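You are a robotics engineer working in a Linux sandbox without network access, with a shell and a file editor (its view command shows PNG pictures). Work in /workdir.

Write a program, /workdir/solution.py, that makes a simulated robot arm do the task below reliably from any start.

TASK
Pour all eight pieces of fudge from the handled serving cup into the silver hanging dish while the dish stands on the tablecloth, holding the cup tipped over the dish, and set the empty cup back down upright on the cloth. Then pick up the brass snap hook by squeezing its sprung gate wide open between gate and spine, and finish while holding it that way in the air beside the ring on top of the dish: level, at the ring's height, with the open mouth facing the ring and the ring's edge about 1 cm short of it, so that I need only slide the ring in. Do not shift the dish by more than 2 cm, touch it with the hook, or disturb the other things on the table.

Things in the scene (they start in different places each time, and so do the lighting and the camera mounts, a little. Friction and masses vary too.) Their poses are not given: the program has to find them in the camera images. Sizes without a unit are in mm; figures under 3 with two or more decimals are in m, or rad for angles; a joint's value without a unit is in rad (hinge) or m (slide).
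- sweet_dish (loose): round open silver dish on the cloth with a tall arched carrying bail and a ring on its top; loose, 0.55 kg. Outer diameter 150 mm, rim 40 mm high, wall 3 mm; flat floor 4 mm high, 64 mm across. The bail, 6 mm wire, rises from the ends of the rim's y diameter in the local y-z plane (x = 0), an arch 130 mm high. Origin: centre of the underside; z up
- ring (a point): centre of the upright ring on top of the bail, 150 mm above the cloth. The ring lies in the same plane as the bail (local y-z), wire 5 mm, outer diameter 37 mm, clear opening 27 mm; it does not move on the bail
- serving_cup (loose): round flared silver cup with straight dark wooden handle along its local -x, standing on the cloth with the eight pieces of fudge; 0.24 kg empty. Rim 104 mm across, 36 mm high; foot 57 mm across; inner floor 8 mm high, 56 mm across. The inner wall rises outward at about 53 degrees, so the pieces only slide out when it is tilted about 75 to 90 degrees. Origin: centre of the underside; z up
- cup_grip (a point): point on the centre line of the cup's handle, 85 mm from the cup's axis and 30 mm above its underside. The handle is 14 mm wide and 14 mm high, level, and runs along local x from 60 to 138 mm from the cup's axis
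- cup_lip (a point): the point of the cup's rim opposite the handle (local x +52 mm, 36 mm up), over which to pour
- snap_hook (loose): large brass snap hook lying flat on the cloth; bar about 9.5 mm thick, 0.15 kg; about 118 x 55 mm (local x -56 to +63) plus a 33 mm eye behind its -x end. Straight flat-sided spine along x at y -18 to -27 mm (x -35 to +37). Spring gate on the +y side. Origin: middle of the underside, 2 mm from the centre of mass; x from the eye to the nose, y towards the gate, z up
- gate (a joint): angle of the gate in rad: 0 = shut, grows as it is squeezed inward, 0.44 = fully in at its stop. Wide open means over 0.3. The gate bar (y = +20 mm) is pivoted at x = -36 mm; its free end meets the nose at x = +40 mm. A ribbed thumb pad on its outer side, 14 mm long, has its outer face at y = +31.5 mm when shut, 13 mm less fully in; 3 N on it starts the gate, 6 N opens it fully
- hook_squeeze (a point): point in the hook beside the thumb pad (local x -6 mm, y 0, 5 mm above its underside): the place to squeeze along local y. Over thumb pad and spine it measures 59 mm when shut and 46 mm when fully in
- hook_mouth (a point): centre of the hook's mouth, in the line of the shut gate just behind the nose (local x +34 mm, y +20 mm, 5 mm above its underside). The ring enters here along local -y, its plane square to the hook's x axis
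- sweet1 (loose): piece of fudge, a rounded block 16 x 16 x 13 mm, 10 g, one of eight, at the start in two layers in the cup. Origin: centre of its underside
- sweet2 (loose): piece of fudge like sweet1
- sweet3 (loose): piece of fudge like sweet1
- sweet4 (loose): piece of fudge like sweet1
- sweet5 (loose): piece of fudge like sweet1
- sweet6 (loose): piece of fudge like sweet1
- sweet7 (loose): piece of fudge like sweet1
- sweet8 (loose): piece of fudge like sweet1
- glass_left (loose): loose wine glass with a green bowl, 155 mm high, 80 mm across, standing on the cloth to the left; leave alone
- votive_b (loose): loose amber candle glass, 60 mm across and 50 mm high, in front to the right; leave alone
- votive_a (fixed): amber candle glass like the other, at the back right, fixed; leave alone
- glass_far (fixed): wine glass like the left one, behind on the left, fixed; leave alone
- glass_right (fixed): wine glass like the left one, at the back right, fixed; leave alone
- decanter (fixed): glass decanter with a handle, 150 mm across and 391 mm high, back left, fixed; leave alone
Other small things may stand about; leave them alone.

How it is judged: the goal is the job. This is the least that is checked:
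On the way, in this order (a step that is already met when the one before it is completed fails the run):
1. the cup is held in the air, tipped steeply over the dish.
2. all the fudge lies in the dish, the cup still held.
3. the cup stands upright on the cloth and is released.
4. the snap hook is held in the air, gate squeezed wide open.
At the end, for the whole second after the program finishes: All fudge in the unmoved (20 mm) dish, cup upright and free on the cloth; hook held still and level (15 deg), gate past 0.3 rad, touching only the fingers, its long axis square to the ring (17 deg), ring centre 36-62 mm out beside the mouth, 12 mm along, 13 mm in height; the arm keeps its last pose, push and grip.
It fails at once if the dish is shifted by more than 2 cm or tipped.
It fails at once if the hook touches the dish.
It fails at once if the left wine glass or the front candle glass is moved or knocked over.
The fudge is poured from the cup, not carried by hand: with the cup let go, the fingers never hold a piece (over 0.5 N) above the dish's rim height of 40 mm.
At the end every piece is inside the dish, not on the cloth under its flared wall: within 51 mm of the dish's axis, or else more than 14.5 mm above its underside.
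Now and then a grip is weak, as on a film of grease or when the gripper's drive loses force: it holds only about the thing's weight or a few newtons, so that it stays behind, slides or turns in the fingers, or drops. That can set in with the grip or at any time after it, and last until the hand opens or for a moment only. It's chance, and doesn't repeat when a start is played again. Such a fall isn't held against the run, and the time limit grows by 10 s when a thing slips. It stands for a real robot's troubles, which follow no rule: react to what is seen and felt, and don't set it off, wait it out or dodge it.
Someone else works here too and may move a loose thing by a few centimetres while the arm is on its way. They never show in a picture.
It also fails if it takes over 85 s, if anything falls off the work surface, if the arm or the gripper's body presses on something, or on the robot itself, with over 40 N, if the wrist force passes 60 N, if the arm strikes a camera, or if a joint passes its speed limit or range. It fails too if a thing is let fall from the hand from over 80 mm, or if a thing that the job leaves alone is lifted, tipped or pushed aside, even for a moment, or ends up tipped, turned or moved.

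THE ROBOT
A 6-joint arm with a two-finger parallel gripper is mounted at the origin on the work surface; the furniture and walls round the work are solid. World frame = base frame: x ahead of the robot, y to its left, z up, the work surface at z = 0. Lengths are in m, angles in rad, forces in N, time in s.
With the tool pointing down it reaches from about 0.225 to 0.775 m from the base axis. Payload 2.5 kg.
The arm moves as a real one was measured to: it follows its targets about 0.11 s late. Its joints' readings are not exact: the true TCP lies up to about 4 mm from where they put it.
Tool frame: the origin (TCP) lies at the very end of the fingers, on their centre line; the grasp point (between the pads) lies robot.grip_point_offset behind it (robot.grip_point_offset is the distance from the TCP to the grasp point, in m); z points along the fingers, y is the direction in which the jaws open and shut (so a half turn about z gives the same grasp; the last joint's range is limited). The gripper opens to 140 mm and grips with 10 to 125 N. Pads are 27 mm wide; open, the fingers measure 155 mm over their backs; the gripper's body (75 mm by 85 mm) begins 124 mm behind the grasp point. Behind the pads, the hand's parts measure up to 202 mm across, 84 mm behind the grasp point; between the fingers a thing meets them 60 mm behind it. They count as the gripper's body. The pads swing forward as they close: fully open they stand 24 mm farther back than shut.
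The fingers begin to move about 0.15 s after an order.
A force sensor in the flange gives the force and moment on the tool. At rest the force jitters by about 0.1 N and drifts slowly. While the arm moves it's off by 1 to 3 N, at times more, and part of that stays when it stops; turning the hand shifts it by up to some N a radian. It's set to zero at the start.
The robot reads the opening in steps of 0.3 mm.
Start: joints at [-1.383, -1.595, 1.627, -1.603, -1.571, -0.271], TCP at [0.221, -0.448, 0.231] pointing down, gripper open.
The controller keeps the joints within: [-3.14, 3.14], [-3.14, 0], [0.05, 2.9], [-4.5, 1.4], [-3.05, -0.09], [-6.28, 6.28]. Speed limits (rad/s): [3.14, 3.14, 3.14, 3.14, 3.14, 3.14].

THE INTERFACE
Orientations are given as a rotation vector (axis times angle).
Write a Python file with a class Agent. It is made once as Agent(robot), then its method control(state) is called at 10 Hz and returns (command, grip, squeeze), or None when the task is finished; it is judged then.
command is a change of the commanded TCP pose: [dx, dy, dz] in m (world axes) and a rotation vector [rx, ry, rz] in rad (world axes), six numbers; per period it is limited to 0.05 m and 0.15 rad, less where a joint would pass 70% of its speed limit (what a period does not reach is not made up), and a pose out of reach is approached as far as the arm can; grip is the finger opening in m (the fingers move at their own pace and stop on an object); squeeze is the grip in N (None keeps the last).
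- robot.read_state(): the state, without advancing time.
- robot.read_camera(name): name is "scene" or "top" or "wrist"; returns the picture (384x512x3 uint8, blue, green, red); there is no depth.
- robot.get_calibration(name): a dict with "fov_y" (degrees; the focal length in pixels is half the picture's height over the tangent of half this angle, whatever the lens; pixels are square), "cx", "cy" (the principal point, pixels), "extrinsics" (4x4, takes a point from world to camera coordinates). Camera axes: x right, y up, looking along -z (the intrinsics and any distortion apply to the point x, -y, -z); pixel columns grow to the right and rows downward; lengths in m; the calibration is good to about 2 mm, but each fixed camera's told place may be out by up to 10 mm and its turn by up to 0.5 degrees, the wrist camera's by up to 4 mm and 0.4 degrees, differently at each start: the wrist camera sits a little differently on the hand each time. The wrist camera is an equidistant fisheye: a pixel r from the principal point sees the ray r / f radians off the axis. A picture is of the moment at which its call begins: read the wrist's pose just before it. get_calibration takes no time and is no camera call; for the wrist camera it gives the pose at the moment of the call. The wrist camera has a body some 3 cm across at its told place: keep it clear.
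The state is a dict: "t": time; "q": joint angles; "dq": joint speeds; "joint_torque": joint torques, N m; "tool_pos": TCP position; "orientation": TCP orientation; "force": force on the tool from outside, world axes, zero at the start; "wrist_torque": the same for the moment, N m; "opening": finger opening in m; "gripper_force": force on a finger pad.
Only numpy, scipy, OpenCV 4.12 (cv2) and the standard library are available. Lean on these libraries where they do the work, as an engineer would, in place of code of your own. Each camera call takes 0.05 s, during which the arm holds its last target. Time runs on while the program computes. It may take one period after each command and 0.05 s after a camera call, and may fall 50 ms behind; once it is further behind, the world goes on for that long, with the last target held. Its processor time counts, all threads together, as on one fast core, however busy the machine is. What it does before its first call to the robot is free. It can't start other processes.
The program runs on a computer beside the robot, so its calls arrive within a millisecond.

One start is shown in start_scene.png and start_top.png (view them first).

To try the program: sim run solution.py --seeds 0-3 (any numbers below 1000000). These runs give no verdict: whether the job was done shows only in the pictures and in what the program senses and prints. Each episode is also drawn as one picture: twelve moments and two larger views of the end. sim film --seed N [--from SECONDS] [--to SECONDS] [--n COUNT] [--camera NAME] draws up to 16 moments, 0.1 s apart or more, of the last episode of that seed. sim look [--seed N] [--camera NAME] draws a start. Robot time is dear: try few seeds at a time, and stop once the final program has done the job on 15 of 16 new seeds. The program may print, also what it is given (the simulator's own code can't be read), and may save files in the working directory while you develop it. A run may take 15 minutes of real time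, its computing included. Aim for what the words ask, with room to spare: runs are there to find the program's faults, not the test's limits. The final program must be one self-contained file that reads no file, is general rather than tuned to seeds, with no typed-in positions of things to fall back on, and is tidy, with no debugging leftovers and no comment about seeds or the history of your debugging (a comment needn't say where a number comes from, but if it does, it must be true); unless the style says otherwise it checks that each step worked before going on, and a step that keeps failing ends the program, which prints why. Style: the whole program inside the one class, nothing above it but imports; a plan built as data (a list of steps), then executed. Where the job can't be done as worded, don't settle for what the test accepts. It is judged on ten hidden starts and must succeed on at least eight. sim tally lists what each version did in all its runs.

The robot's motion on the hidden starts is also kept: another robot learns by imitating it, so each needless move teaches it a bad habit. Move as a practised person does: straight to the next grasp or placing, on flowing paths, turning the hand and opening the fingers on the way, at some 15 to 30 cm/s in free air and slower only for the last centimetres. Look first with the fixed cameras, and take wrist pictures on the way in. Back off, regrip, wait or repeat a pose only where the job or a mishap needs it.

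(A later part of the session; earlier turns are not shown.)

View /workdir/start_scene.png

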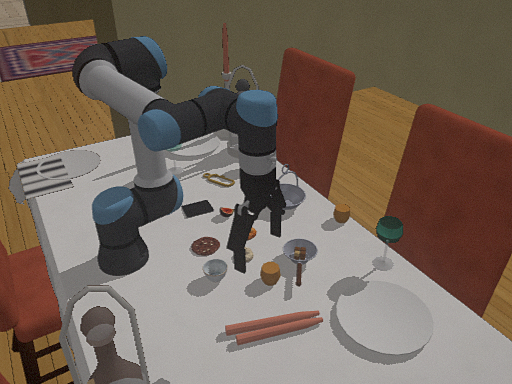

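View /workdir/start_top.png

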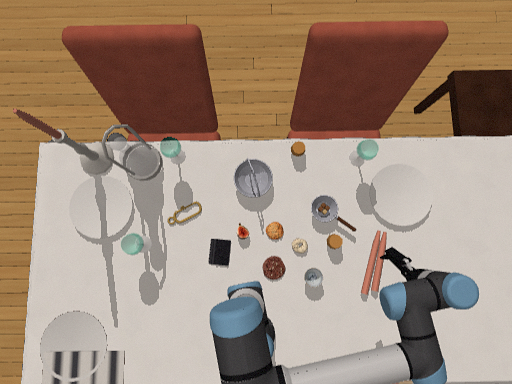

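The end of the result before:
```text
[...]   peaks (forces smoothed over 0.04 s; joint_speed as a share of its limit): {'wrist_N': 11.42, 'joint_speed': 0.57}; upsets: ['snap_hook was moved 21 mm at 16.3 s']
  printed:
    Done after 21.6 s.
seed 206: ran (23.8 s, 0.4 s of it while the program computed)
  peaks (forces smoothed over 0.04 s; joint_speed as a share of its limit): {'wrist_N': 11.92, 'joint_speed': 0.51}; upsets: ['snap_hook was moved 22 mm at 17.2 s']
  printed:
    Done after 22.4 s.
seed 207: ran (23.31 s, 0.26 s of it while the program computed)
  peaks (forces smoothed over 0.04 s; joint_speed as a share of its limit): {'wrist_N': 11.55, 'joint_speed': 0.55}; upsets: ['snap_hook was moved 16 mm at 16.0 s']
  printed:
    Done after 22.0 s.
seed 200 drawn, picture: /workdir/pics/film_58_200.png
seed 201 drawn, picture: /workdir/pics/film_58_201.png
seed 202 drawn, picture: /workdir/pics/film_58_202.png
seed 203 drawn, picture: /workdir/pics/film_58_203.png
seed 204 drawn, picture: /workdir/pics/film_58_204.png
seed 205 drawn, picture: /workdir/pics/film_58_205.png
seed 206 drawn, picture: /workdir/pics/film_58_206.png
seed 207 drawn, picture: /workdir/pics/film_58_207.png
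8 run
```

```bash
cd /workdir && python3 -c "
import cv2,numpy as np
ims=[cv2.resize(cv2.imread(f'pics/film_58_{s}.png')[675:],(900,338)) for s in range(200,208)]
cv2.imwrite('pics/m1.png',np.vstack([np.hstack(ims[i:i+2]) for i in range(0,8,2)]))
"; md5sum solution.py; wc -l solution.py
```

View /workdir/pics/m1.png

```text
05a23f3e34d60de3819755d3511aafb4  solution.py
820 solution.py
```

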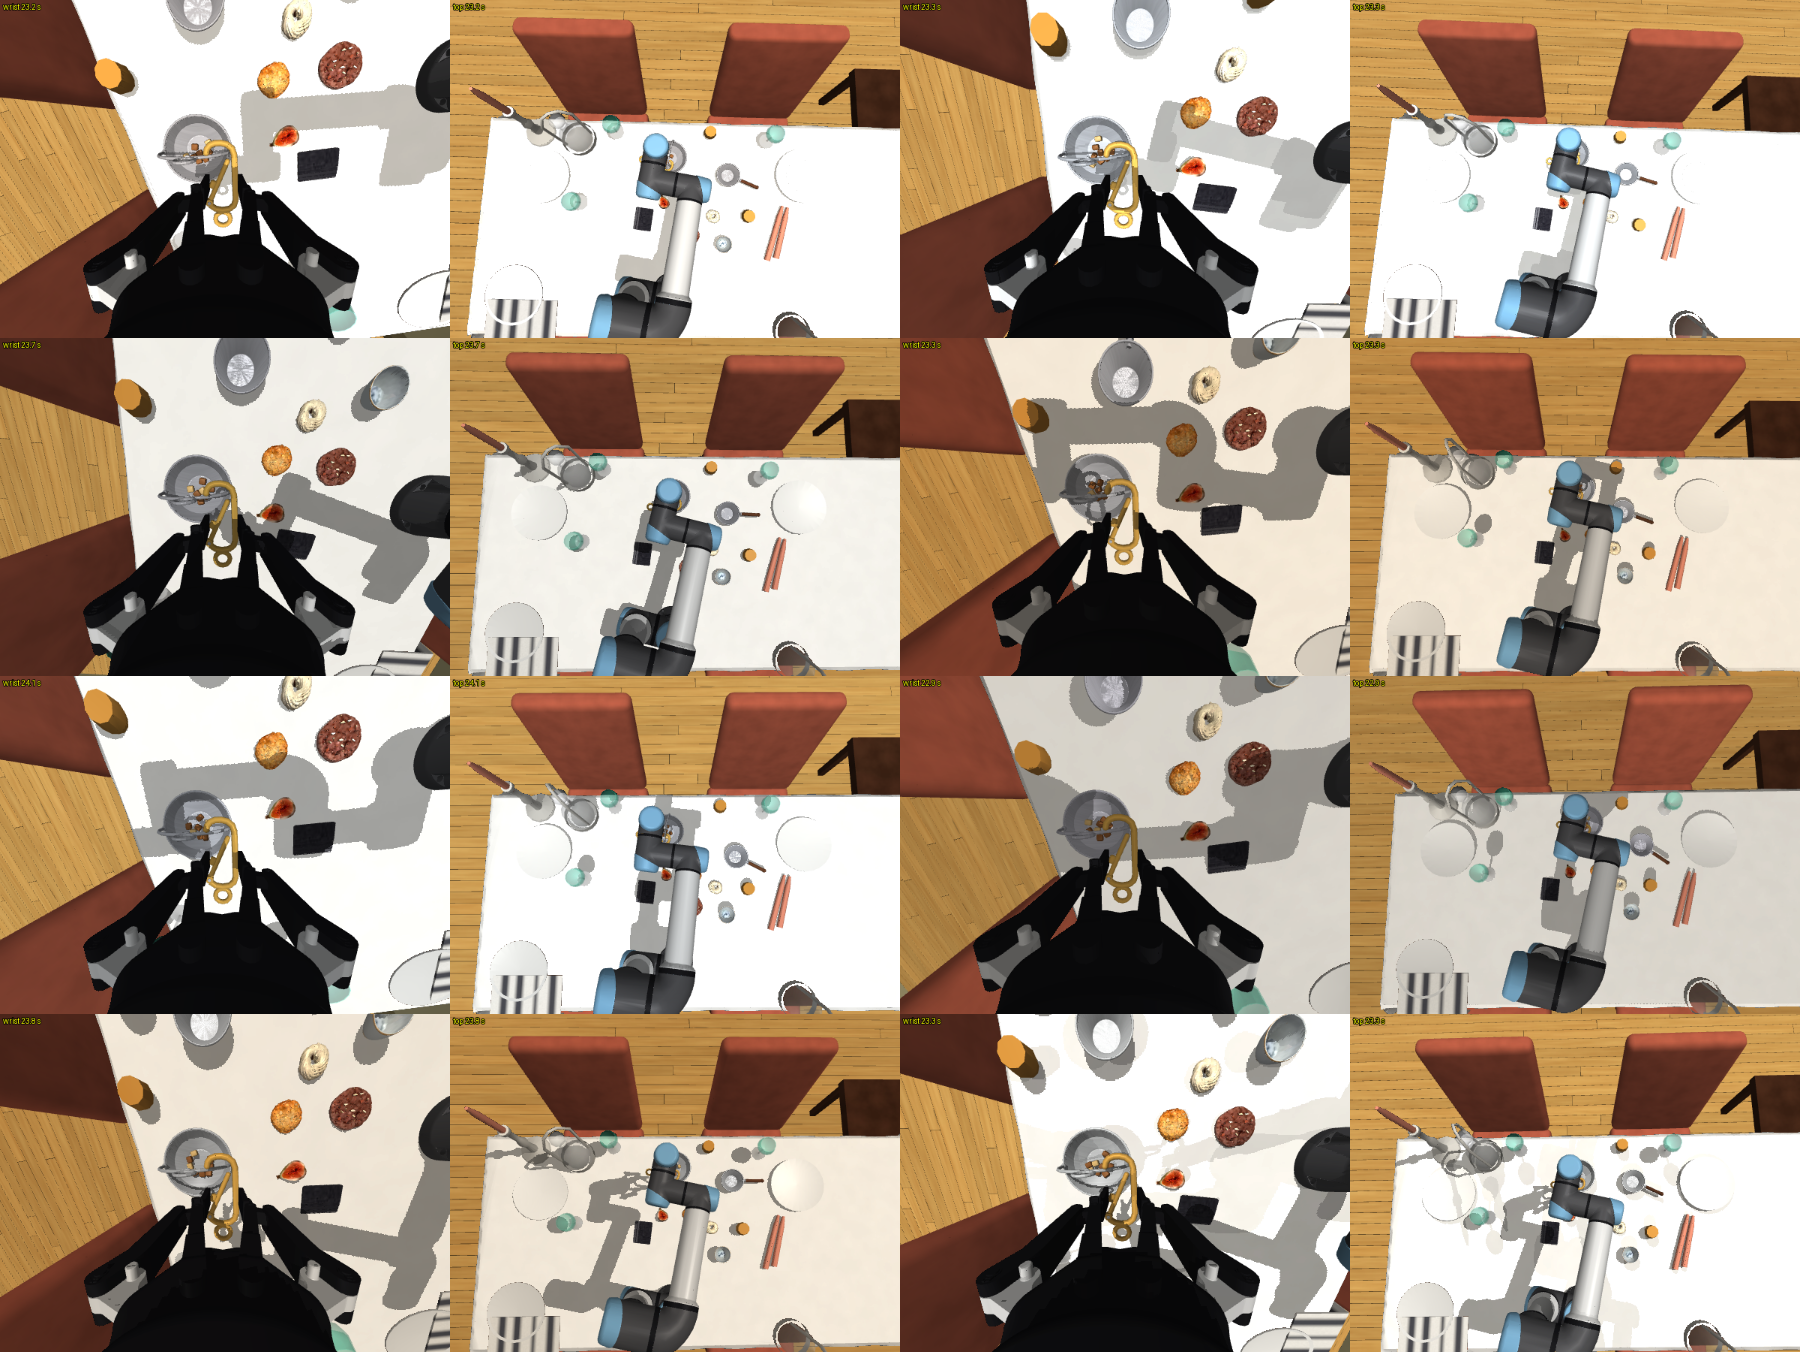

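```bash
cd /workdir && sim run solution.py --seeds 208-215; md5sum solution.py
```

```text
seed 208: ran (23.12 s, 0.52 s of it while the program computed)
  peaks (forces smoothed over 0.04 s; joint_speed as a share of its limit): {'wrist_N': 19.04, 'joint_speed': 0.54}
  printed:
    Done after 21.8 s.
seed 209: ran (23.18 s, 0.48 s of it while the program computed)
  peaks (forces smoothed over 0.04 s; joint_speed as a share of its limit): {'wrist_N': 14.17, 'joint_speed': 0.58}
  printed:
    Done after 21.8 s.
seed 210: ran (23.5 s, 0.45 s of it while the program computed)
  peaks (forces smoothed over 0.04 s; joint_speed as a share of its limit): {'wrist_N': 13.87, 'joint_speed': 0.59}; upsets: ['snap_hook was moved 23 mm at 17.0 s']
  printed:
    Done after 22.1 s.
seed 211: ran (23.42 s, 0.57 s of it while the program computed)
  peaks (forces smoothed over 0.04 s; joint_speed as a share of its limit): {'wrist_N': 13.03, 'joint_speed': 0.61}; upsets: ['snap_hook was moved 22 mm at 16.8 s']
  printed:
    Done after 22.1 s.
seed 212: ran (23.31 s, 0.26 s of it while the program computed)
  peaks (forces smoothed over 0.04 s; joint_speed as a share of its limit): {'wrist_N': 11.91, 'joint_speed': 0.57}
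  printed:
    Done after 22.0 s.
seed 213: ran (22.92 s, 0.42 s of it while the program computed)
  peaks (forces smoothed over 0.04 s; joint_speed as a share of its limit): {'wrist_N': 13.93, 'joint_speed': 0.59}
  printed:
    Done after 21.6 s.
seed 214: ran (23.25 s, 0.25 s of it while the program computed)
  peaks (forces smoothed over 0.04 s; joint_speed as a share of its limit): {'wrist_N': 13.61, 'joint_speed': 0.6}; upsets: ['snap_hook was moved 24 mm at 16.1 s']
  printed:
    Done after 21.9 s.
seed 215: ran (26.2 s, 0.4 s of it while the program computed)
  peaks (forces smoothed over 0.04 s; joint_speed as a share of its limit): {'wrist_N': 13.29, 'joint_speed': 0.56}; upsets: ['snap_hook was moved 25 mm at 18.8 s']
  printed:
    4.7 s, pour: the grip on the cup is weak
    5.5 s, check cup: there is still fudge in the cup
    Done after 24.9 s.
seed 208 drawn, picture: /workdir/pics/film_66_208.png
seed 209 drawn, picture: /workdir/pics/film_66_209.png
seed 210 drawn, picture: /workdir/pics/film_66_210.png
seed 211 drawn, picture: /workdir/pics/film_66_211.png
seed 212 drawn, picture: /workdir/pics/film_66_212.png
seed 213 drawn, picture: /workdir/pics/film_66_213.png
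seed 214 drawn, picture: /workdir/pics/film_66_214.png
seed 215 drawn, picture: /workdir/pics/film_66_215.png
8 run
05a23f3e34d60de3819755d3511aafb4  solution.py
```

```bash
cd /workdir && python3 -c "
import cv2,numpy as np
ims=[cv2.resize(cv2.imread(f'pics/film_66_{s}.png')[675:],(900,338)) for s in range(208,216)]
cv2.imwrite('pics/m1.png',np.vstack([np.hstack(ims[i:i+2]) for i in range(0,8,2)]))
"; sim film --seed 215 --from 3 --to 9 --n 16 --camera wrist
```

View /workdir/pics/m1.png

```text
picture: /workdir/pics/part_3_215.png
```

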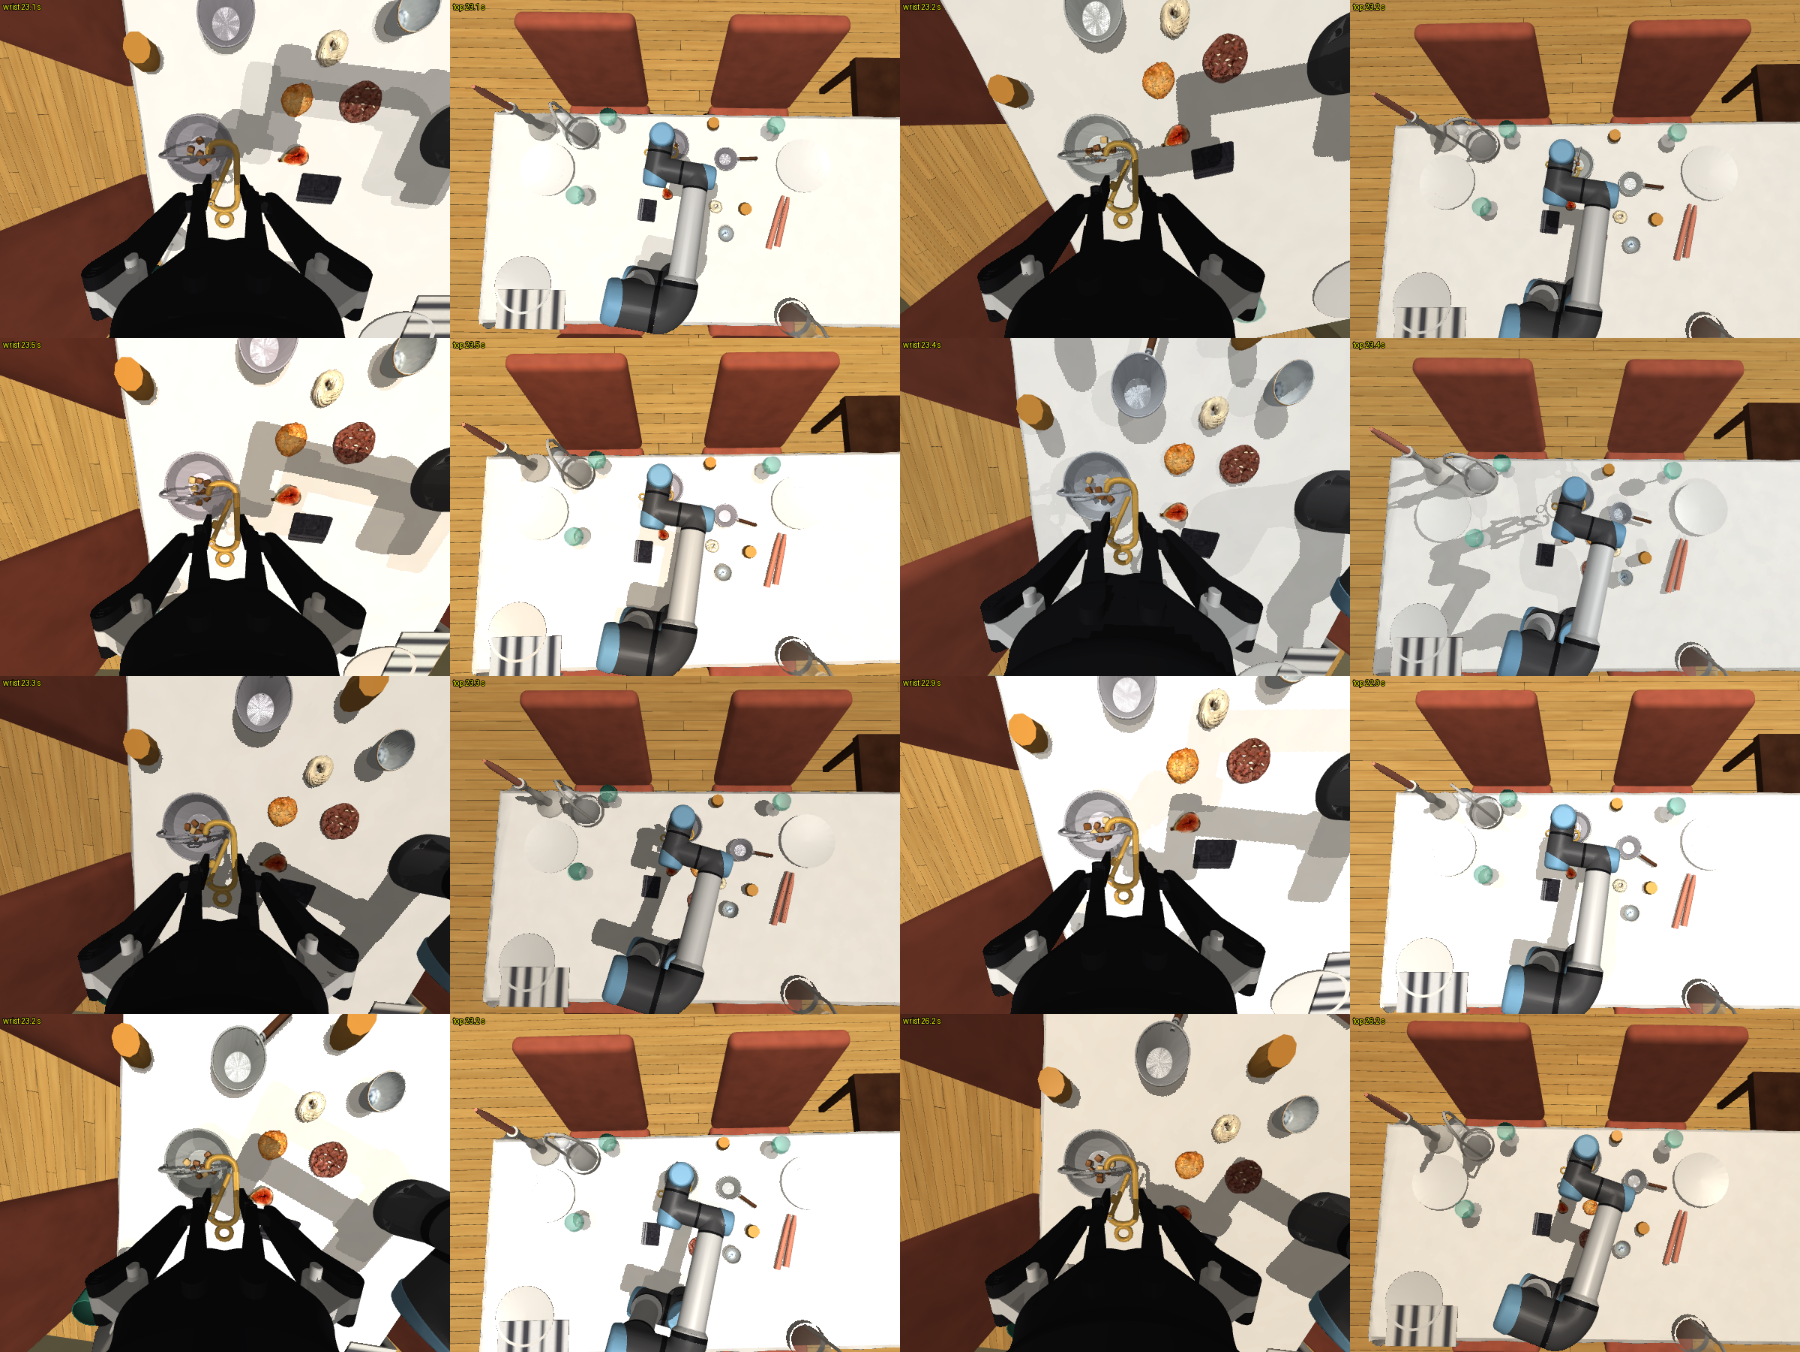

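View /workdir/pics/part_3_215.png

View /workdir/pics/film_66_208.png

```bash
cd /workdir && sim tally | tail -30; cat solution.py
```

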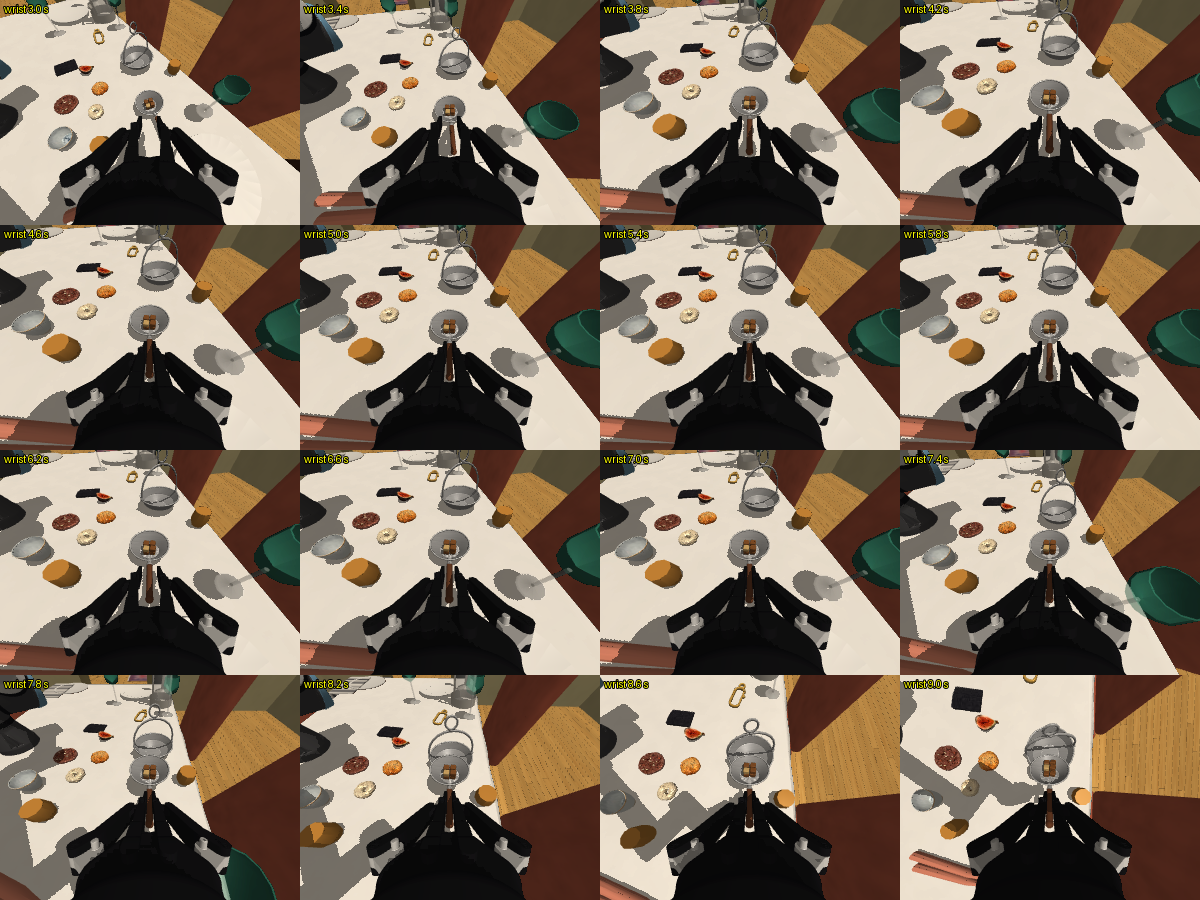

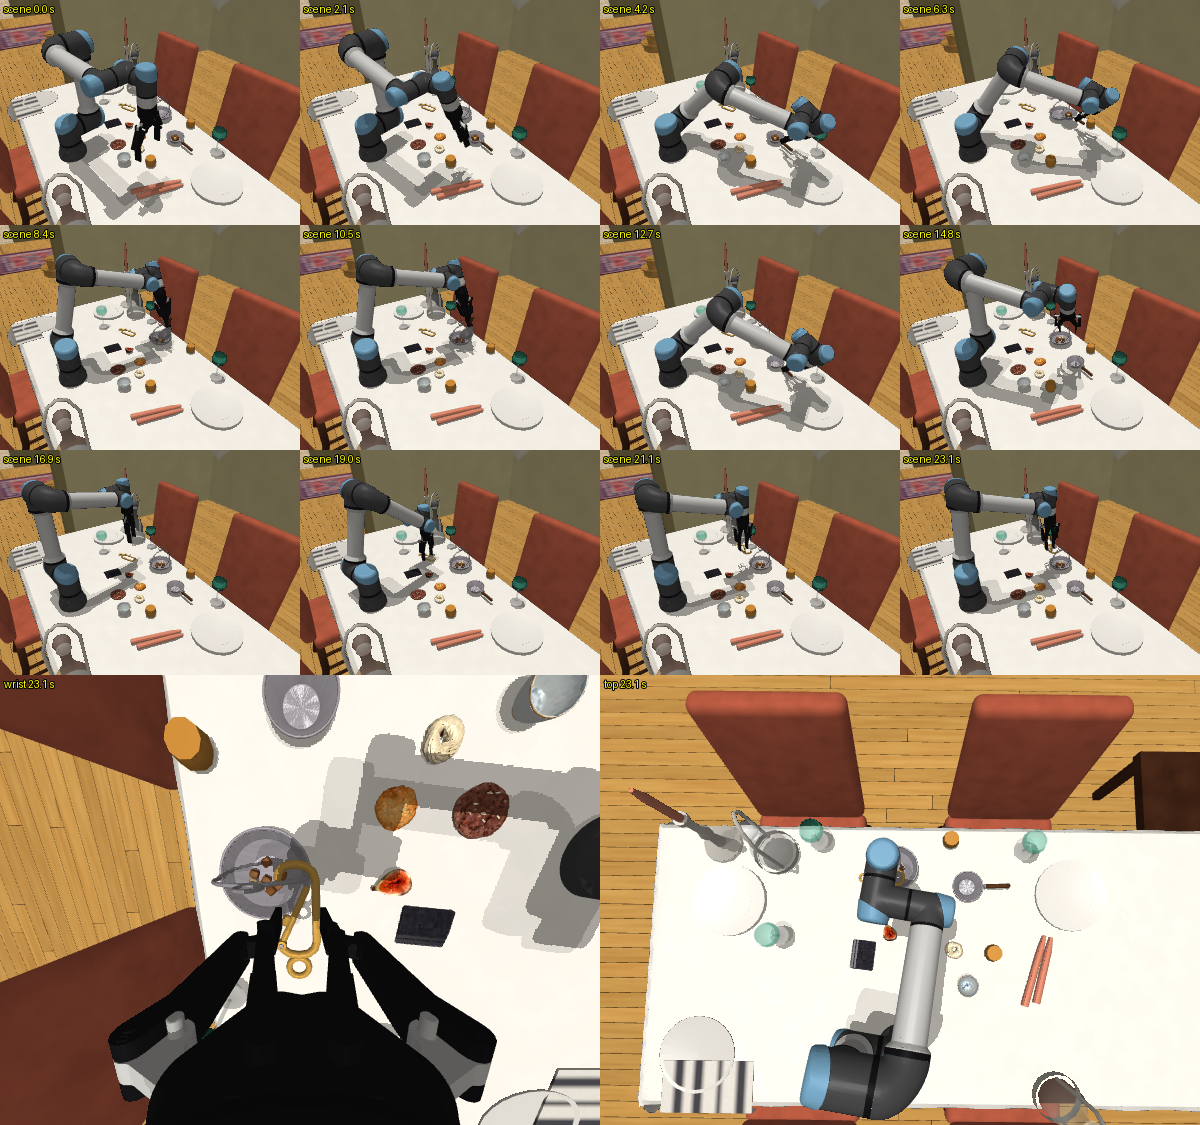

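```text
versions 1-16: 32 runs
version 17, dev.py: 1 runs, on seeds 27; peak wrist force 13 N, highest fall 42 mm, largest shift of a thing to be left alone 0 mm
version 18, dev.py: 1 runs, on seeds 26; peak wrist force 12 N, highest fall 40 mm, largest shift of a thing to be left alone 0 mm
version 19, dev.py: 1 runs, on seeds 28; peak wrist force 14 N, highest fall 50 mm, largest shift of a thing to be left alone 0 mm
version 20, dev.py: 8 runs, on seeds 100-107; peak wrist force 14 N, highest fall 46 mm, largest shift of a thing to be left alone 0 mm
version 21, dev.py: 1 runs, on seeds 29; peak wrist force 44 N, highest fall 28 mm, largest shift of a thing to be left alone 0 mm
version 22, dev.py: 1 runs, on seeds 30; peak wrist force 47 N, highest fall 33 mm, largest shift of a thing to be left alone 0 mm
version 23, dev.py: 1 runs, on seeds 31; peak wrist force 5 N, highest fall 32 mm, largest shift of a thing to be left alone 2 mm
version 24, dev.py: 1 runs, on seeds 29; peak wrist force 15 N, highest fall 40 mm, largest shift of a thing to be left alone 0 mm
version 25, dev.py: 1 runs, on seeds 30; peak wrist force 12 N, highest fall 34 mm, largest shift of a thing to be left alone 0 mm
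version 26, dev.py: 1 runs, on seeds 31; peak wrist force 18 N, highest fall 57 mm, largest shift of a thing to be left alone 96 mm
version 27, dev.py: 1 runs, on seeds 31; peak wrist force 14 N, highest fall 30 mm, largest shift of a thing to be left alone 4 mm
version 28, solution.py as it stands: 16 runs, on seeds 200-215; peak wrist force 19 N, highest fall 44 mm, largest shift of a thing to be left alone 0 mm
import itertools

import cv2
import numpy as np
from scipy.interpolate import BSpline
from scipy.spatial.transform import Rotation


class Agent:
    """Pours the fudge into the dish, then offers the opened snap hook to the dish's ring.

    Poses are 4x4 matrices, or vectors (x, y, z, yaw, roll, pitch). The "hand" frame is the tool
    frame turned so that its z points up the fingers; the wrist camera is on its +x side.
    """

    class Mishap(Exception):
        """A step did not work."""

    TICK = 0.1
    MAX_TRIES = 4
    ACCEL = 0.6                   # m/s^2
    TURN_LENGTH = 0.22            # metres of path that a radian of turning counts for
    FAST, STEADY, SLOW = 0.29, 0.16, 0.05

    CUP_GRIP = np.array([-0.085, 0.0, 0.030])
    CUP_LIP = np.array([0.052, 0.0, 0.036])
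    CUP_LEAN = np.radians(-43)    # leaning back at the grasp keeps the hand above the ring in the pour
    CUP_OPENING, CUP_SQUEEZE = 0.036, 90.0
    CUP_LOOSE = 0.0135            # opening at which the handle can turn between the pads
    POUR_TILT = np.radians(97)

    HOOK_GRIP = np.array([-0.007, 0.002, 0.005])
    HOOK_SPINE = 0.027            # from the hook's axis to the outer face of its spine
    HOOK_OPENING, HOOK_SQUEEZE = 0.078, 30.0
    HOOK_LOOSE = 0.054            # opening at which only the gate's spring holds the hook
    HOOK_WIDE_OPEN = 0.047        # finger opening below which the gate is wide open
    TIP_CLEARANCE = 0.0015        # fingertips over the cloth when shut on the hook
    RING = np.array([0.0, 0.0, 0.150])
    RING_BY_HOOK = np.array([0.034, 0.052, 0.005])   # ring's edge 1 cm outside the mouth

    WORK_CENTRE = (0.4, 0.0)      # middle of the area in front of the arm that is searched
    MAP_STEP = 0.004              # cell size of the plan views that things are searched in
    MAP_YAWS = np.radians(np.arange(0, 360, 10))

    def __init__(self, robot):
        cv2.setNumThreads(1)
        self.robot = robot
        self.models = self.build_models()
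        self.things = {}          # world poses
        self.seen_at = {}         # when the wrist camera last saw each thing
        self.readings = {}        # recent pose readings, for steadying
        self.in_hand = None       # pose of the held thing in the hand frame
        self.cloth_z = 0.0        # height of the cloth as the arm reads it
        self.state = self.hand = self.start_yaw = self.cup_home = self.hook_grasp = None
        self.first_top_view = self.last_view = None
        self.grip, self.squeeze = 0.14, self.CUP_SQUEEZE
        self.white, self.mount_error = np.full(3, 190, np.float32), np.zeros(3)
        # name, action, remedy if it fails, step to go on from after the remedy
        self.plan = [
            ("survey", self.survey, None, "survey"),
            ("grasp cup", self.grasp_cup, self.back_off, "find cup"),
            ("pour", self.pour, self.rescue_cup, "find cup"),
            ("set cup down", self.set_cup_down, self.rescue_cup, "find cup"),
            ("find cup", self.find_cup, self.back_off, "find cup"),
            ("check cup", self.check_cup, None, "grasp cup"),
            ("check for spills", self.check_spills, None, "check for spills"),
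            ("grasp hook", self.grasp_hook, self.find_hook_again, "grasp hook"),
            ("offer hook", self.offer_hook, self.rescue_hook, "grasp hook"),
        ]
        self.run = self.execute()

    # ------------------------------------------------------------------ execution

    def control(self, state):
        self.state = state
        if self.hand is None:
            self.hand = self.measured_hand()
            self.start_yaw = self.vector(self.hand)[3]
        target = next(self.run, None)
        if target is None:
            return None
        turn = Rotation.from_matrix(target[:3, :3] @ self.hand[:3, :3].T).as_rotvec()
        command = np.r_[target[:3, 3] - self.hand[:3, 3], turn]
        self.hand = target
        return command, self.grip, self.squeeze

    def execute(self):
        """Works through the plan, yielding one hand target per period."""
        names = [step[0] for step in self.plan]
        failures = dict.fromkeys(names, 0)
        index = 0
        while index < len(self.plan):
            name, action, remedy, resume = self.plan[index]
            try:
                yield from action()
                index += 1
            except self.Mishap as mishap:
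                failures[name] += 1
                print(f"{self.state['t']:.1f} s, {name}: {mishap}")
                if failures[name] >= self.MAX_TRIES:
                    print(f"Giving up: '{name}' keeps failing.")
                    return
                try:
                    yield from remedy() if remedy else self.hold(1)
                except self.Mishap as mishap:
                    print(f"Giving up: {mishap}")
                    return
                index = names.index(resume)
        print(f"Done after {self.state['t']:.1f} s.")

    def require(self, condition, complaint):
        if not condition:
            raise self.Mishap(complaint)

    # ------------------------------------------------------------------ steps

    def survey(self):
        """Corrects the wrist camera's mount and finds the three things from above."""
        self.calibrate_wrist()
        self.first_top_view = self.look("top", set_white=True)
        for name in ("cup", "dish", "hook"):
            self.require(self.find(self.first_top_view, name), f"the {name} is not in the top picture")
        yield from ()

    def grasp_cup(self):
        grasp = self.at(self.CUP_GRIP, pitch=self.CUP_LEAN) @ self.at((0, 0, -self.robot.grip_point_offset))

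        def route():
            goal = self.vector(self.things["cup"] @ grasp, self.start_yaw + np.pi / 2)
            descent = [(self.raised(goal, 0.10), self.FAST), (self.raised(goal, 0.04), self.STEADY), (goal, self.SLOW)]
            return descent[1:] if regrip else descent

        def watch():
            if on_cloth:
                self.track("cup", "dish")
            else:
                self.refit_tilted_cup(self.look("wrist"), self.things["cup"])

        on_cloth = self.cup_on_cloth()
        regrip = np.linalg.norm((self.things["cup"] @ grasp - self.hand)[:2, 3]) < 0.05
        self.grip, self.squeeze = self.CUP_OPENING, self.CUP_SQUEEZE
        yield from self.glide(route, feel=self.feel_free, watch=watch)
        self.require(self.recently_seen("cup"), "the wrist camera lost the cup")
        yield from self.close_fingers()
        self.feel_cup()
        hand = self.measured_hand()
        if not on_cloth:
            self.refit_tilted_cup(self.look("wrist"), self.things["cup"])
        self.in_hand = self.centred(np.linalg.inv(hand) @ self.things["cup"], self.CUP_GRIP)
        if on_cloth:
            self.cup_home = hand @ self.in_hand
        self.things["cup"] = self.cup_home

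    def pour(self):
        lip = self.in_hand @ self.at(self.CUP_LIP)
        start = self.vector(self.hand @ lip)

        def route():
            # Level and low until well over the dish, so that a cup that turns in the fingers cannot spill outside.
            return [(np.r_[start[:2], 0.082, start[3], 0.0, 0.0], self.STEADY),
                    (self.lip_pose(0.105, 0.088, 0.0), self.FAST),
                    (self.lip_pose(0.022, 0.088, 0.0), self.STEADY),
                    (self.lip_pose(0.016, 0.064, np.radians(33)), self.STEADY),
                    (self.lip_pose(0.016, 0.044, np.radians(60)), 0.12),
                    (self.lip_pose(0.032, 0.055, self.POUR_TILT), 0.09)]

        yield from self.glide(route, lip, self.feel_cup, self.watch_cup)
        for extra in np.radians([0, 7, 13]):
            if extra:
                further = self.lip_pose(0.032 + 0.1 * extra, 0.060, self.POUR_TILT + extra)
                yield from self.glide(lambda: [(further, self.STEADY)], lip, self.feel_cup)
            for _ in range(3):
                yield from self.hold(2)
                view = self.watch_cup()
                if not self.fudge_in(view, view["hand"] @ self.in_hand):
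                    return
        raise self.Mishap("fudge stays in the cup")

    def set_cup_down(self):
        lip = self.in_hand @ self.at(self.CUP_LIP)
        home = self.vector(self.cup_home @ self.at(self.CUP_LIP), self.yaw_of_hand())
        route = [(self.lip_pose(0.042, 0.066, np.radians(60)), self.FAST),
                 (self.lip_pose(0.060, 0.088, np.radians(25)), self.FAST),
                 (self.lip_pose(0.110, 0.096, 0.0), self.FAST),
                 (self.raised(home, 0.045), self.STEADY), (self.raised(home, 0.0015), self.SLOW)]
        yield from self.glide(lambda: route, lip, self.feel_cup, self.watch_cup)
        yield from self.touch_down(0.0006, 0.0018, 1.5)
        yield from self.open_fingers(self.CUP_OPENING)

    def find_cup(self):
        near = self.things["cup"]
        found = (self.find_again("cup", near) and self.cup_on_cloth() or self.find_cup_in_dish()
                 or self.find(self.look("top"), "cup", near) and self.cup_on_cloth())
        self.require(found, "the cup is not to be seen upright")
        yield from ()

    def check_cup(self):
        self.require(self.cup_on_cloth(), "the cup has fallen into the dish")
        self.require(not self.fudge_in(self.last_view, self.things["cup"]), "there is still fudge in the cup")
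        yield from ()

    def check_spills(self):
        """Looks from above for fudge-sized warm spots on the cloth that were not there at the start."""
        view = self.look("top")
        dish = self.things["dish"][:2, 3]
        points = self.grid(dish, 0.3, 0.01)
        now, before = (self.sample(each["warm"], self.project(each, points)) for each in (view, self.first_top_view))
        before = cv2.dilate(before, np.ones((3, 3), np.uint8))
        handle = (self.things["cup"] @ self.at(self.CUP_GRIP))[:2, 3]
        expected = ((dish, 0.085), (handle, 0.08), (self.things["hook"][:2, 3], 0.13))
        count, labels = cv2.connectedComponents((now > 0.5).astype(np.uint8))
        for label in range(1, count):
            spot = labels == label
            if 8 <= spot.sum() <= 100 and now[spot].max() > 0.95 and before[spot].max() < 0.2:
                place = points[spot].mean(axis=0)[:2]
                self.require(any(np.linalg.norm(place - centre) < radius for centre, radius in expected),
                             "fudge lies on the cloth, and may not be carried to the dish by hand")
        yield from ()

    def grasp_hook(self):
        start = self.vector(self.hand, self.start_yaw + np.pi / 2)
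        hover = np.r_[self.HOOK_GRIP[:2], 0.002 - self.pad_setback(self.HOOK_OPENING)]
        distance = np.linalg.norm((self.things["hook"] @ self.at(hover))[:2, 3] - start[:2])

        def route():
            goal = self.vector(self.things["hook"] @ self.at(hover), self.start_yaw)
            descent = [(self.raised(goal, 0.12), self.FAST), (self.raised(goal, 0.04), self.STEADY), (goal, 0.02)]
            if distance < 0.02 and start[2] < 0.08:
                return descent[1:]
            if distance < 0.3:
                return [(np.r_[start[:2], max(start[2], 0.1), start[3:]], self.STEADY)] + descent
            over = [start + share * (goal - start) for share in (0.22, 0.72)]
            for point in over:
                point[2] = self.RING[2] + 0.08
            return [(self.raised(start, 0.07), self.FAST)] + [(point, self.FAST) for point in over] + descent

        def watch():
            if self.hand[2, 3] > 0.08:
                self.grip = self.HOOK_OPENING
            self.track("hook", "dish")

        self.squeeze = self.HOOK_SQUEEZE
        yield from self.glide(route, feel=self.feel_free, watch=watch)
        self.require(self.recently_seen("hook"), "the wrist camera lost the hook")
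        contact = yield from self.touch_down(0.0008, 0.009, 2.5)
        self.require(contact is not None, "the fingers did not find the cloth")
        self.cloth_z = contact + self.pad_setback(self.HOOK_OPENING)
        shut = self.hand.copy()     # the pads swing down as they close, so the hand rises to match
        shut[2, 3] = self.cloth_z - self.pad_setback(self.HOOK_WIDE_OPEN) + self.TIP_CLEARANCE
        yield shut
        yield from self.close_fingers()
        self.feel_hook()
        self.hook_grasp = self.vector(self.hand, self.start_yaw)
        self.in_hand = np.linalg.inv(self.measured_hand()) @ self.at((0, 0, self.cloth_z)) @ self.things["hook"]
        self.in_hand[1, 3] = self.HOOK_SPINE - self.state["opening"] / 2
        self.readings.pop("held hook", None)

    def offer_hook(self):
        start = self.hook_grasp

        def hand_for(gap):
            ring = self.facing(self.things["dish"], start[3]) @ self.at(self.RING + (0, 0, self.cloth_z))
            hook = ring @ self.at(-self.RING_BY_HOOK - (0, gap, 0))
            return self.vector(hook @ np.linalg.inv(self.in_hand), start[3])

        def route():
            return [(self.raised(start, 0.12), self.FAST), (self.raised(hand_for(0.05), 0.01), self.FAST),
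                    (hand_for(0.022), self.STEADY), (hand_for(0.0), self.SLOW)]

        yield from self.glide(route, feel=self.feel_hook, watch=self.watch_hook)
        for _ in range(4):
            yield from self.hold(2)
            self.watch_hook()
            self.feel_hook()
< truncated lines 288-588 >
...adings of a pose; two readings running that jump start it afresh."""
        readings = self.readings.setdefault(name, [])
        readings[:] = readings[-6:] + [self.vector(pose, readings[-1][3] if readings else 0.0)]
        latest = (readings[-2:] - np.median(readings, axis=0)) * (1, 1, 1, 0.3, 1, 1)
        if (self.span(latest) > jump).all() and self.span(latest[0] - latest[-1]) < jump:
            del readings[:-2]
        return self.matrix(np.median(readings, axis=0))

    def span(self, change):
        return np.hypot(np.linalg.norm(change[..., :3], axis=-1),
                        self.TURN_LENGTH * np.linalg.norm(change[..., 3:], axis=-1))

    @staticmethod
    def raised(vector, height):
        return vector + (0, 0, height, 0, 0, 0)

    @staticmethod
    def wrap(angle):
        return (angle + np.pi) % (2 * np.pi) - np.pi

    @staticmethod
    def moved(pose, points):
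        return points @ np.swapaxes(pose[..., :3, :3], -1, -2) + pose[..., None, :3, 3]

    # ------------------------------------------------------------------ shapes

    @staticmethod
    def circle(radius, height, count):
        angle = np.linspace(0, 2 * np.pi, count + 1)
        return np.c_[radius * np.cos(angle), radius * np.sin(angle), np.full(count + 1, height)]

    def build_models(self):
        """Each thing as wires (centre line, radius, kind): "warm" wires are brass or wood, "ends" marks
        the two ends of one, "grey" wires show as edges in brightness; a radius of 0 is a single edge."""
        def flat(millimetres, height):
            return np.c_[np.array(millimetres) / 1000, np.full(len(millimetres), height)]

        spine = [(40, 21), (50, 18.5), (56, 11), (58.5, 0), (56, -12), (49, -20), (37, -22.5),
                 (-35, -22.5), (-44, -19), (-49.5, -11), (-51.5, 0), (-49.5, 11), (-44, 18), (-36, 20)]
        body = [(flat(spine, 0.005), 0.0046, "warm"), (self.circle(0.012, 0.005, 10) - (0.068, 0, 0), 0.0037, "warm")]
        shut_gate = [(flat([(-32, 20), (-15, 20)], 0.005), 0.0036, "warm"),
                     (flat([(2, 20), (38, 20)], 0.005), 0.0036, "warm"),
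                     (flat([(-7, 23), (-7, 31.5)], 0.005), 0.0065, "warm")]
        open_gate = [(flat([(2, 2), (32, -12)], 0.005), 0.0036, "warm")]
        cup = [(flat([(-62, 0), (-140, 0)], 0.030), 0.007, "warm"),
               (flat([(-104, -5), (-104, 5)], 0.030), 0.042, "ends"),
               (self.circle(0.0522, 0.036, 36), 0.0, "grey")]
        fudge = [(self.circle(0.008, 0.030, 8), 0.008, "warm")]
        arch = np.linspace(0, np.pi, 21)
        across = np.sign(np.cos(arch)) * np.abs(np.cos(arch)) ** 0.95
        dish = [(self.circle(0.0748, 0.040, 40), 0.0027, "grey"), (self.circle(0.059, 0.023, 36), 0.0, "grey"),
                (np.c_[0 * arch, 0.074 * across, 0.040 + 0.089 * np.sin(arch)], 0.003, "grey"),
                (self.circle(0.016, 0.0, 10)[:, [2, 0, 1]] + self.RING, 0.0025, "grey")]
        return {"cup": self.model(cup, 0.030, fudge), "dish": self.model(dish, 0.040),
                "hook": self.model(body + shut_gate, 0.005), "open hook": self.model(body + open_gate)}

    def model(self, wires, plane=None, contents=()):
        """Samples the wires' outlines, and draws plan-view templates of those near the height `plane`."""
        rows = []
        for line, radius, kind in wires:
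            for a, b in zip(line[:-1], line[1:]):
                length = np.linalg.norm(b - a)
                count = max(1, round(length / (0.0025 if kind == "ends" else 0.007 if kind == "warm" else 0.01)))
                for share, side in itertools.product((np.arange(count) + 0.5) / count, (1, -1) if radius else (1,)):
                    rows.append(np.r_[a + share * (b - a), side * (b - a) / length, radius, kind != "grey"])
        rows = np.array(rows)
        model = dict(centre=rows[:, :3], along=rows[:, 3:6], radius=rows[:, 6:7], warm=rows[:, 7] > 0, plane=plane)
        if plane is None:
            return model
        wires = [wire for wire in (*wires, *contents)
                 if wire[2] != "ends" and np.abs(wire[0][:, 2] - plane).max() < 0.01]
        half = round(np.linalg.norm(rows[:, :2], axis=1).max() / self.MAP_STEP) + 4
        model["round"] = len(wires) == 1
        model["templates"] = []
        for yaw in self.MAP_YAWS[:1] if model["round"] else self.MAP_YAWS:
            layers = {}
            for line, radius, kind in wires:
                layer = layers.setdefault(kind, np.zeros((8 * half + 4,) * 2, np.float32))
                cells = self.moved(self.at((0, 0, 0), yaw), line)[:, :2] / self.MAP_STEP * 4 + 4 * half + 1.5
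                cells = [cells.round().astype(np.int32)]
                cv2.polylines(layer, cells, False, 1.0, max(6, round(8 * radius / self.MAP_STEP)))
                if kind == "grey":
                    layers["filled"] = cv2.fillPoly(np.zeros_like(layer), cells, 1.0)
            model["templates"].append({kind: cv2.resize(layer, None, fx=0.25, fy=0.25, interpolation=cv2.INTER_AREA)
                                       for kind, layer in layers.items()})
        model["half"] = half
        return model

    # ------------------------------------------------------------------ vision

    def look(self, camera, set_white=False):
        """Takes a picture and makes of it a map of warm colour and one of log brightness."""
        hand = self.measured_hand(self.robot.read_state())
        calibration = self.robot.get_calibration(camera)
        picture = self.robot.read_camera(camera)
        view = dict(hand=hand, fisheye=camera == "wrist", extrinsics=np.array(calibration["extrinsics"], float),
                    focal=picture.shape[0] / 2 / np.tan(np.radians(calibration["fov_y"]) / 2),
                    centre=np.array([calibration["cx"], calibration["cy"]]))
        if view["fisheye"]:
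            view["extrinsics"][:3, 3] += self.mount_error
        picture = cv2.GaussianBlur(picture.astype(np.float32), (0, 0), 0.8 if view["fisheye"] else 0.5)
        if set_white:
            cloth = self.sample(picture, self.project(view, self.grid(self.WORK_CENTRE, 0.25, 0.0)))
            self.white = np.median(cloth.reshape(-1, 3), axis=0)
        blue, green, red = (layer / level for layer, level in zip(cv2.split(picture), self.white))
        total = blue + green + red
        view["warm"] = np.clip(((red - blue) / (total + 0.2) - 0.03) / 0.07, 0, 1)
        view["bright"] = np.log(total + 0.1)
        view["free"] = cv2.erode((red > 0.12).astype(np.float32), np.ones((5, 5), np.uint8))
        self.last_view = view
        return view

    def calibrate_wrist(self):
        """Shifts the wrist camera's told place until the open fingertips show where they are."""
        self.mount_error = np.zeros(3)
        view = self.look("wrist")
        opening = self.state["opening"]
        corners = [(0.0135, side * opening / 2, self.pad_setback(opening)) for side in (1, -1)]
        tips = self.moved(view["hand"], np.array(corners))
        shifts = np.stack(np.meshgrid(*[np.arange(-11, 11.1, 0.25)] * 2), -1).reshape(-1, 1, 2)
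        outline = np.array([(3.3, 33), (0, 0), (-9, 0), (-42, 30)])     # of the left fingertip, in pixels
        light, seen = np.exp(view["bright"]), []
        for tip, mirror in zip(self.project(view, tips), ((1, 1), (-1, 1))):
            contrast = 0
            for a, b in zip(outline[:-1], outline[1:]):
                edge = tip + np.linspace(a, b, 14)[1:-1] * mirror + shifts
                out = np.array([a[1] - b[1], b[0] - a[0]]) / np.linalg.norm(b - a) * mirror
                inside, outside = self.sample(light, edge - out), self.sample(light, edge + out)
                step = outside - inside
                contrast += (step / (np.abs(step) + 0.3) - 0.3 * inside).mean(axis=1)
            # Favouring a dark inside draws the outline about half a pixel into the finger.
            seen.append(tip + shifts[contrast.argmax(), 0] + 0.4 * np.array([mirror[0], -1]))
        offset = (np.array(seen) - view["centre"]) * (1, -1) / view["focal"]
        angle = np.linalg.norm(offset, axis=1, keepdims=True)
        rays = np.c_[offset * np.tan(angle) / angle, -np.ones(2)]
        depth = opening / (rays[1, 0] - rays[0, 0])
        error = (rays * depth - self.moved(view["extrinsics"], tips)).mean(axis=0)
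        self.mount_error = np.clip(error, -0.006, 0.006)

    def project(self, view, points):
        extrinsics = view["extrinsics"].astype(np.float32)
        local = points.reshape(-1, 3).astype(np.float32) @ extrinsics[:3, :3].T + extrinsics[:3, 3]
        x, y, depth = local[:, 0], -local[:, 1], -local[:, 2]
        radius = np.sqrt(x * x + y * y + 1e-12)
        scale = np.float32(view["focal"]) * (np.arctan2(radius, depth) / radius if view["fisheye"] else 1 / depth)
        pixels = np.stack([x * scale, y * scale], -1) + view["centre"].astype(np.float32)
        return pixels.reshape(points.shape[:-1] + (2,))

    @staticmethod
    def sample(image, pixels):
        return cv2.remap(image, pixels.astype(np.float32), None, cv2.INTER_LINEAR, borderMode=cv2.BORDER_CONSTANT)

    def grid(self, centre, reach, height):
        """World points of a square plan view: columns along x, rows along y."""
        cells = round(reach / self.MAP_STEP)
        x, y = np.meshgrid(*(middle + self.MAP_STEP * np.arange(-cells, cells + 1) for middle in centre))
        return np.stack([x, y, np.full_like(x, height)], -1)

    def find(self, view, name, near=None, reach=0.06, turn=0.65):
        """Looks for a thing standing on the cloth, near a pose or anywhere in reach, and notes its pose."""
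        model = self.models[name]
        half = model["half"]
        if near is None:
            points = self.grid(self.WORK_CENTRE, 0.65, model["plane"])[:, 70:-35]   # wider than it is deep
        else:
            points = self.grid(near[:2, 3], reach + half * self.MAP_STEP, model["plane"])
            near_yaw = self.vector(near)[3]
            middle = self.project(view, points[len(points) // 2, len(points) // 2])
            if turn < np.pi and not (40 < middle[0] < 470 and 45 < middle[1] < 300):
                return False
        pixels = self.project(view, points)
        bright = self.sample(view["bright"], pixels)
        edges = np.hypot(cv2.Sobel(bright, cv2.CV_32F, 1, 0), cv2.Sobel(bright, cv2.CV_32F, 0, 1))
        warm = self.sample(view["warm"], pixels)
        silver = self.sample(view["free"], pixels) * (1 - warm)
        maps = {"warm": warm, "grey": np.tanh(edges) * silver,
                "filled": np.clip((np.percentile(bright, 70) - bright) / 0.2, 0, 1).astype(np.float32) * silver}
        dither = 0.3 * (np.indices(warm.shape).sum(axis=0) % 2).astype(np.float32)   # blank areas must not correlate
        maps = {kind: layer + dither for kind, layer in maps.items()}
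        turns = [index for index in range(len(model["templates"])) if near is None or model["round"]
                 or abs(self.wrap(self.MAP_YAWS[index] - near_yaw)) <= turn]
        matches = np.array([np.prod([np.maximum(cv2.matchTemplate(maps[kind], template, cv2.TM_CCOEFF_NORMED), 0)
                                     for kind, template in model["templates"][index].items()], axis=0)
                            for index in turns])
        centres = points[half:-half, half:-half, :2]
        matches[:, np.linalg.norm(centres, axis=-1) > 0.75] = -1
        fits = []
        for _ in range(3 if near is None or turn == np.pi else 1):
            best, row, column = np.unravel_index(matches.argmax(), matches.shape)
            match = max(matches[best, row, column], 0)
            matches[:, max(row - 4, 0):row + 5, max(column - 4, 0):column + 5] = -1
            yaw, yaw_span = self.MAP_YAWS[turns[best]], 0.1
            if model["round"]:
                yaw, yaw_span = (0.0, np.pi / 2) if near is None else (near_yaw, 0.3 if name in self.seen_at else 0.6)
            guess = self.at(np.r_[centres[row, column], 0.0], yaw)
            fits.append((*self.fit(view, name, guess, (0.006, 0.006, 0, yaw_span, 0, 0)), match))
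        pose, score, _ = max(fits, key=lambda found: found[1] * found[2] ** 0.3)
        if score < 0.46:
            return False
        if view["fisheye"]:
            self.seen_at[name] = self.state["t"]
            pose = self.steadied(name, pose, 0.012) if model["round"] else pose
        self.things[name] = pose
        return True

    def fit(self, view, name, guess, spans, pivot=np.zeros(3), coarseness=1):
        """Moves a model within `spans` of a guess until its outline lies on the picture's edges.

        Returns the pose and the share of the outline that the picture bears out.
        """
        model = self.models[name]
        base = guess @ self.at(pivot)
        centre = model["centre"] - pivot
        sight = centre - np.linalg.inv(view["extrinsics"] @ base)[:3, 3]
        pixel = np.linalg.norm(sight, axis=1, keepdims=True) / view["focal"]
        outward = np.cross(model["along"], sight)
        outward /= np.linalg.norm(outward, axis=1, keepdims=True)
        warm = model["warm"]

        def scores(changes, margin):
            inner = centre + outward * np.where(model["radius"] > 0, np.maximum(model["radius"] - margin, 0), -margin)
            outer = centre + outward * (model["radius"] + margin)
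            poses = (base @ self.matrix(changes)).astype(np.float32)
            inner, outer = (self.project(view, self.moved(poses, probes.astype(np.float32)))
                            for probes in (inner, outer))
            shares = []
            if warm.any():
                step = self.sample(view["warm"], inner[:, warm]) - self.sample(view["warm"], outer[:, warm])
                shares.append(np.maximum((1.5 * step / (np.abs(step) + 0.5)).mean(axis=1), 0))
            if not warm.all():
                inner, outer = inner[:, ~warm], outer[:, ~warm]
                step = np.abs(self.sample(view["bright"], inner) - self.sample(view["bright"], outer))
                free = self.sample(view["free"], inner) * self.sample(view["free"], outer)
                shares.append((free * step / (step + 0.12)).mean(axis=1))
            return np.prod(shares, axis=0) ** (1 / len(shares))

        spans = np.array(spans, float)
        counts = (spans / (0.002, 0.002, 0.002, 0.05, 0.05, 0.03) / coarseness + 1e-6).astype(int)
        steps = spans / np.maximum(counts, 1)
        changes = np.array(list(itertools.product(*(np.arange(-count, count + 1) for count in counts)))) * steps
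        best = changes[scores(changes, np.maximum(1.2 * pixel, 0.002 * coarseness)).argmax()]
        around = np.array(list(itertools.product(*((0, -1, 1) if span else (0,) for span in spans)))) * steps
        for size in (0.5, 0.5, 0.25, 0.25, 0.12, 0.12):
            result = scores(best + size * around, 1.2 * pixel)
            best = best + size * around[result.argmax()]
        return base @ self.matrix(best) @ self.at(-pivot), result.max()
```

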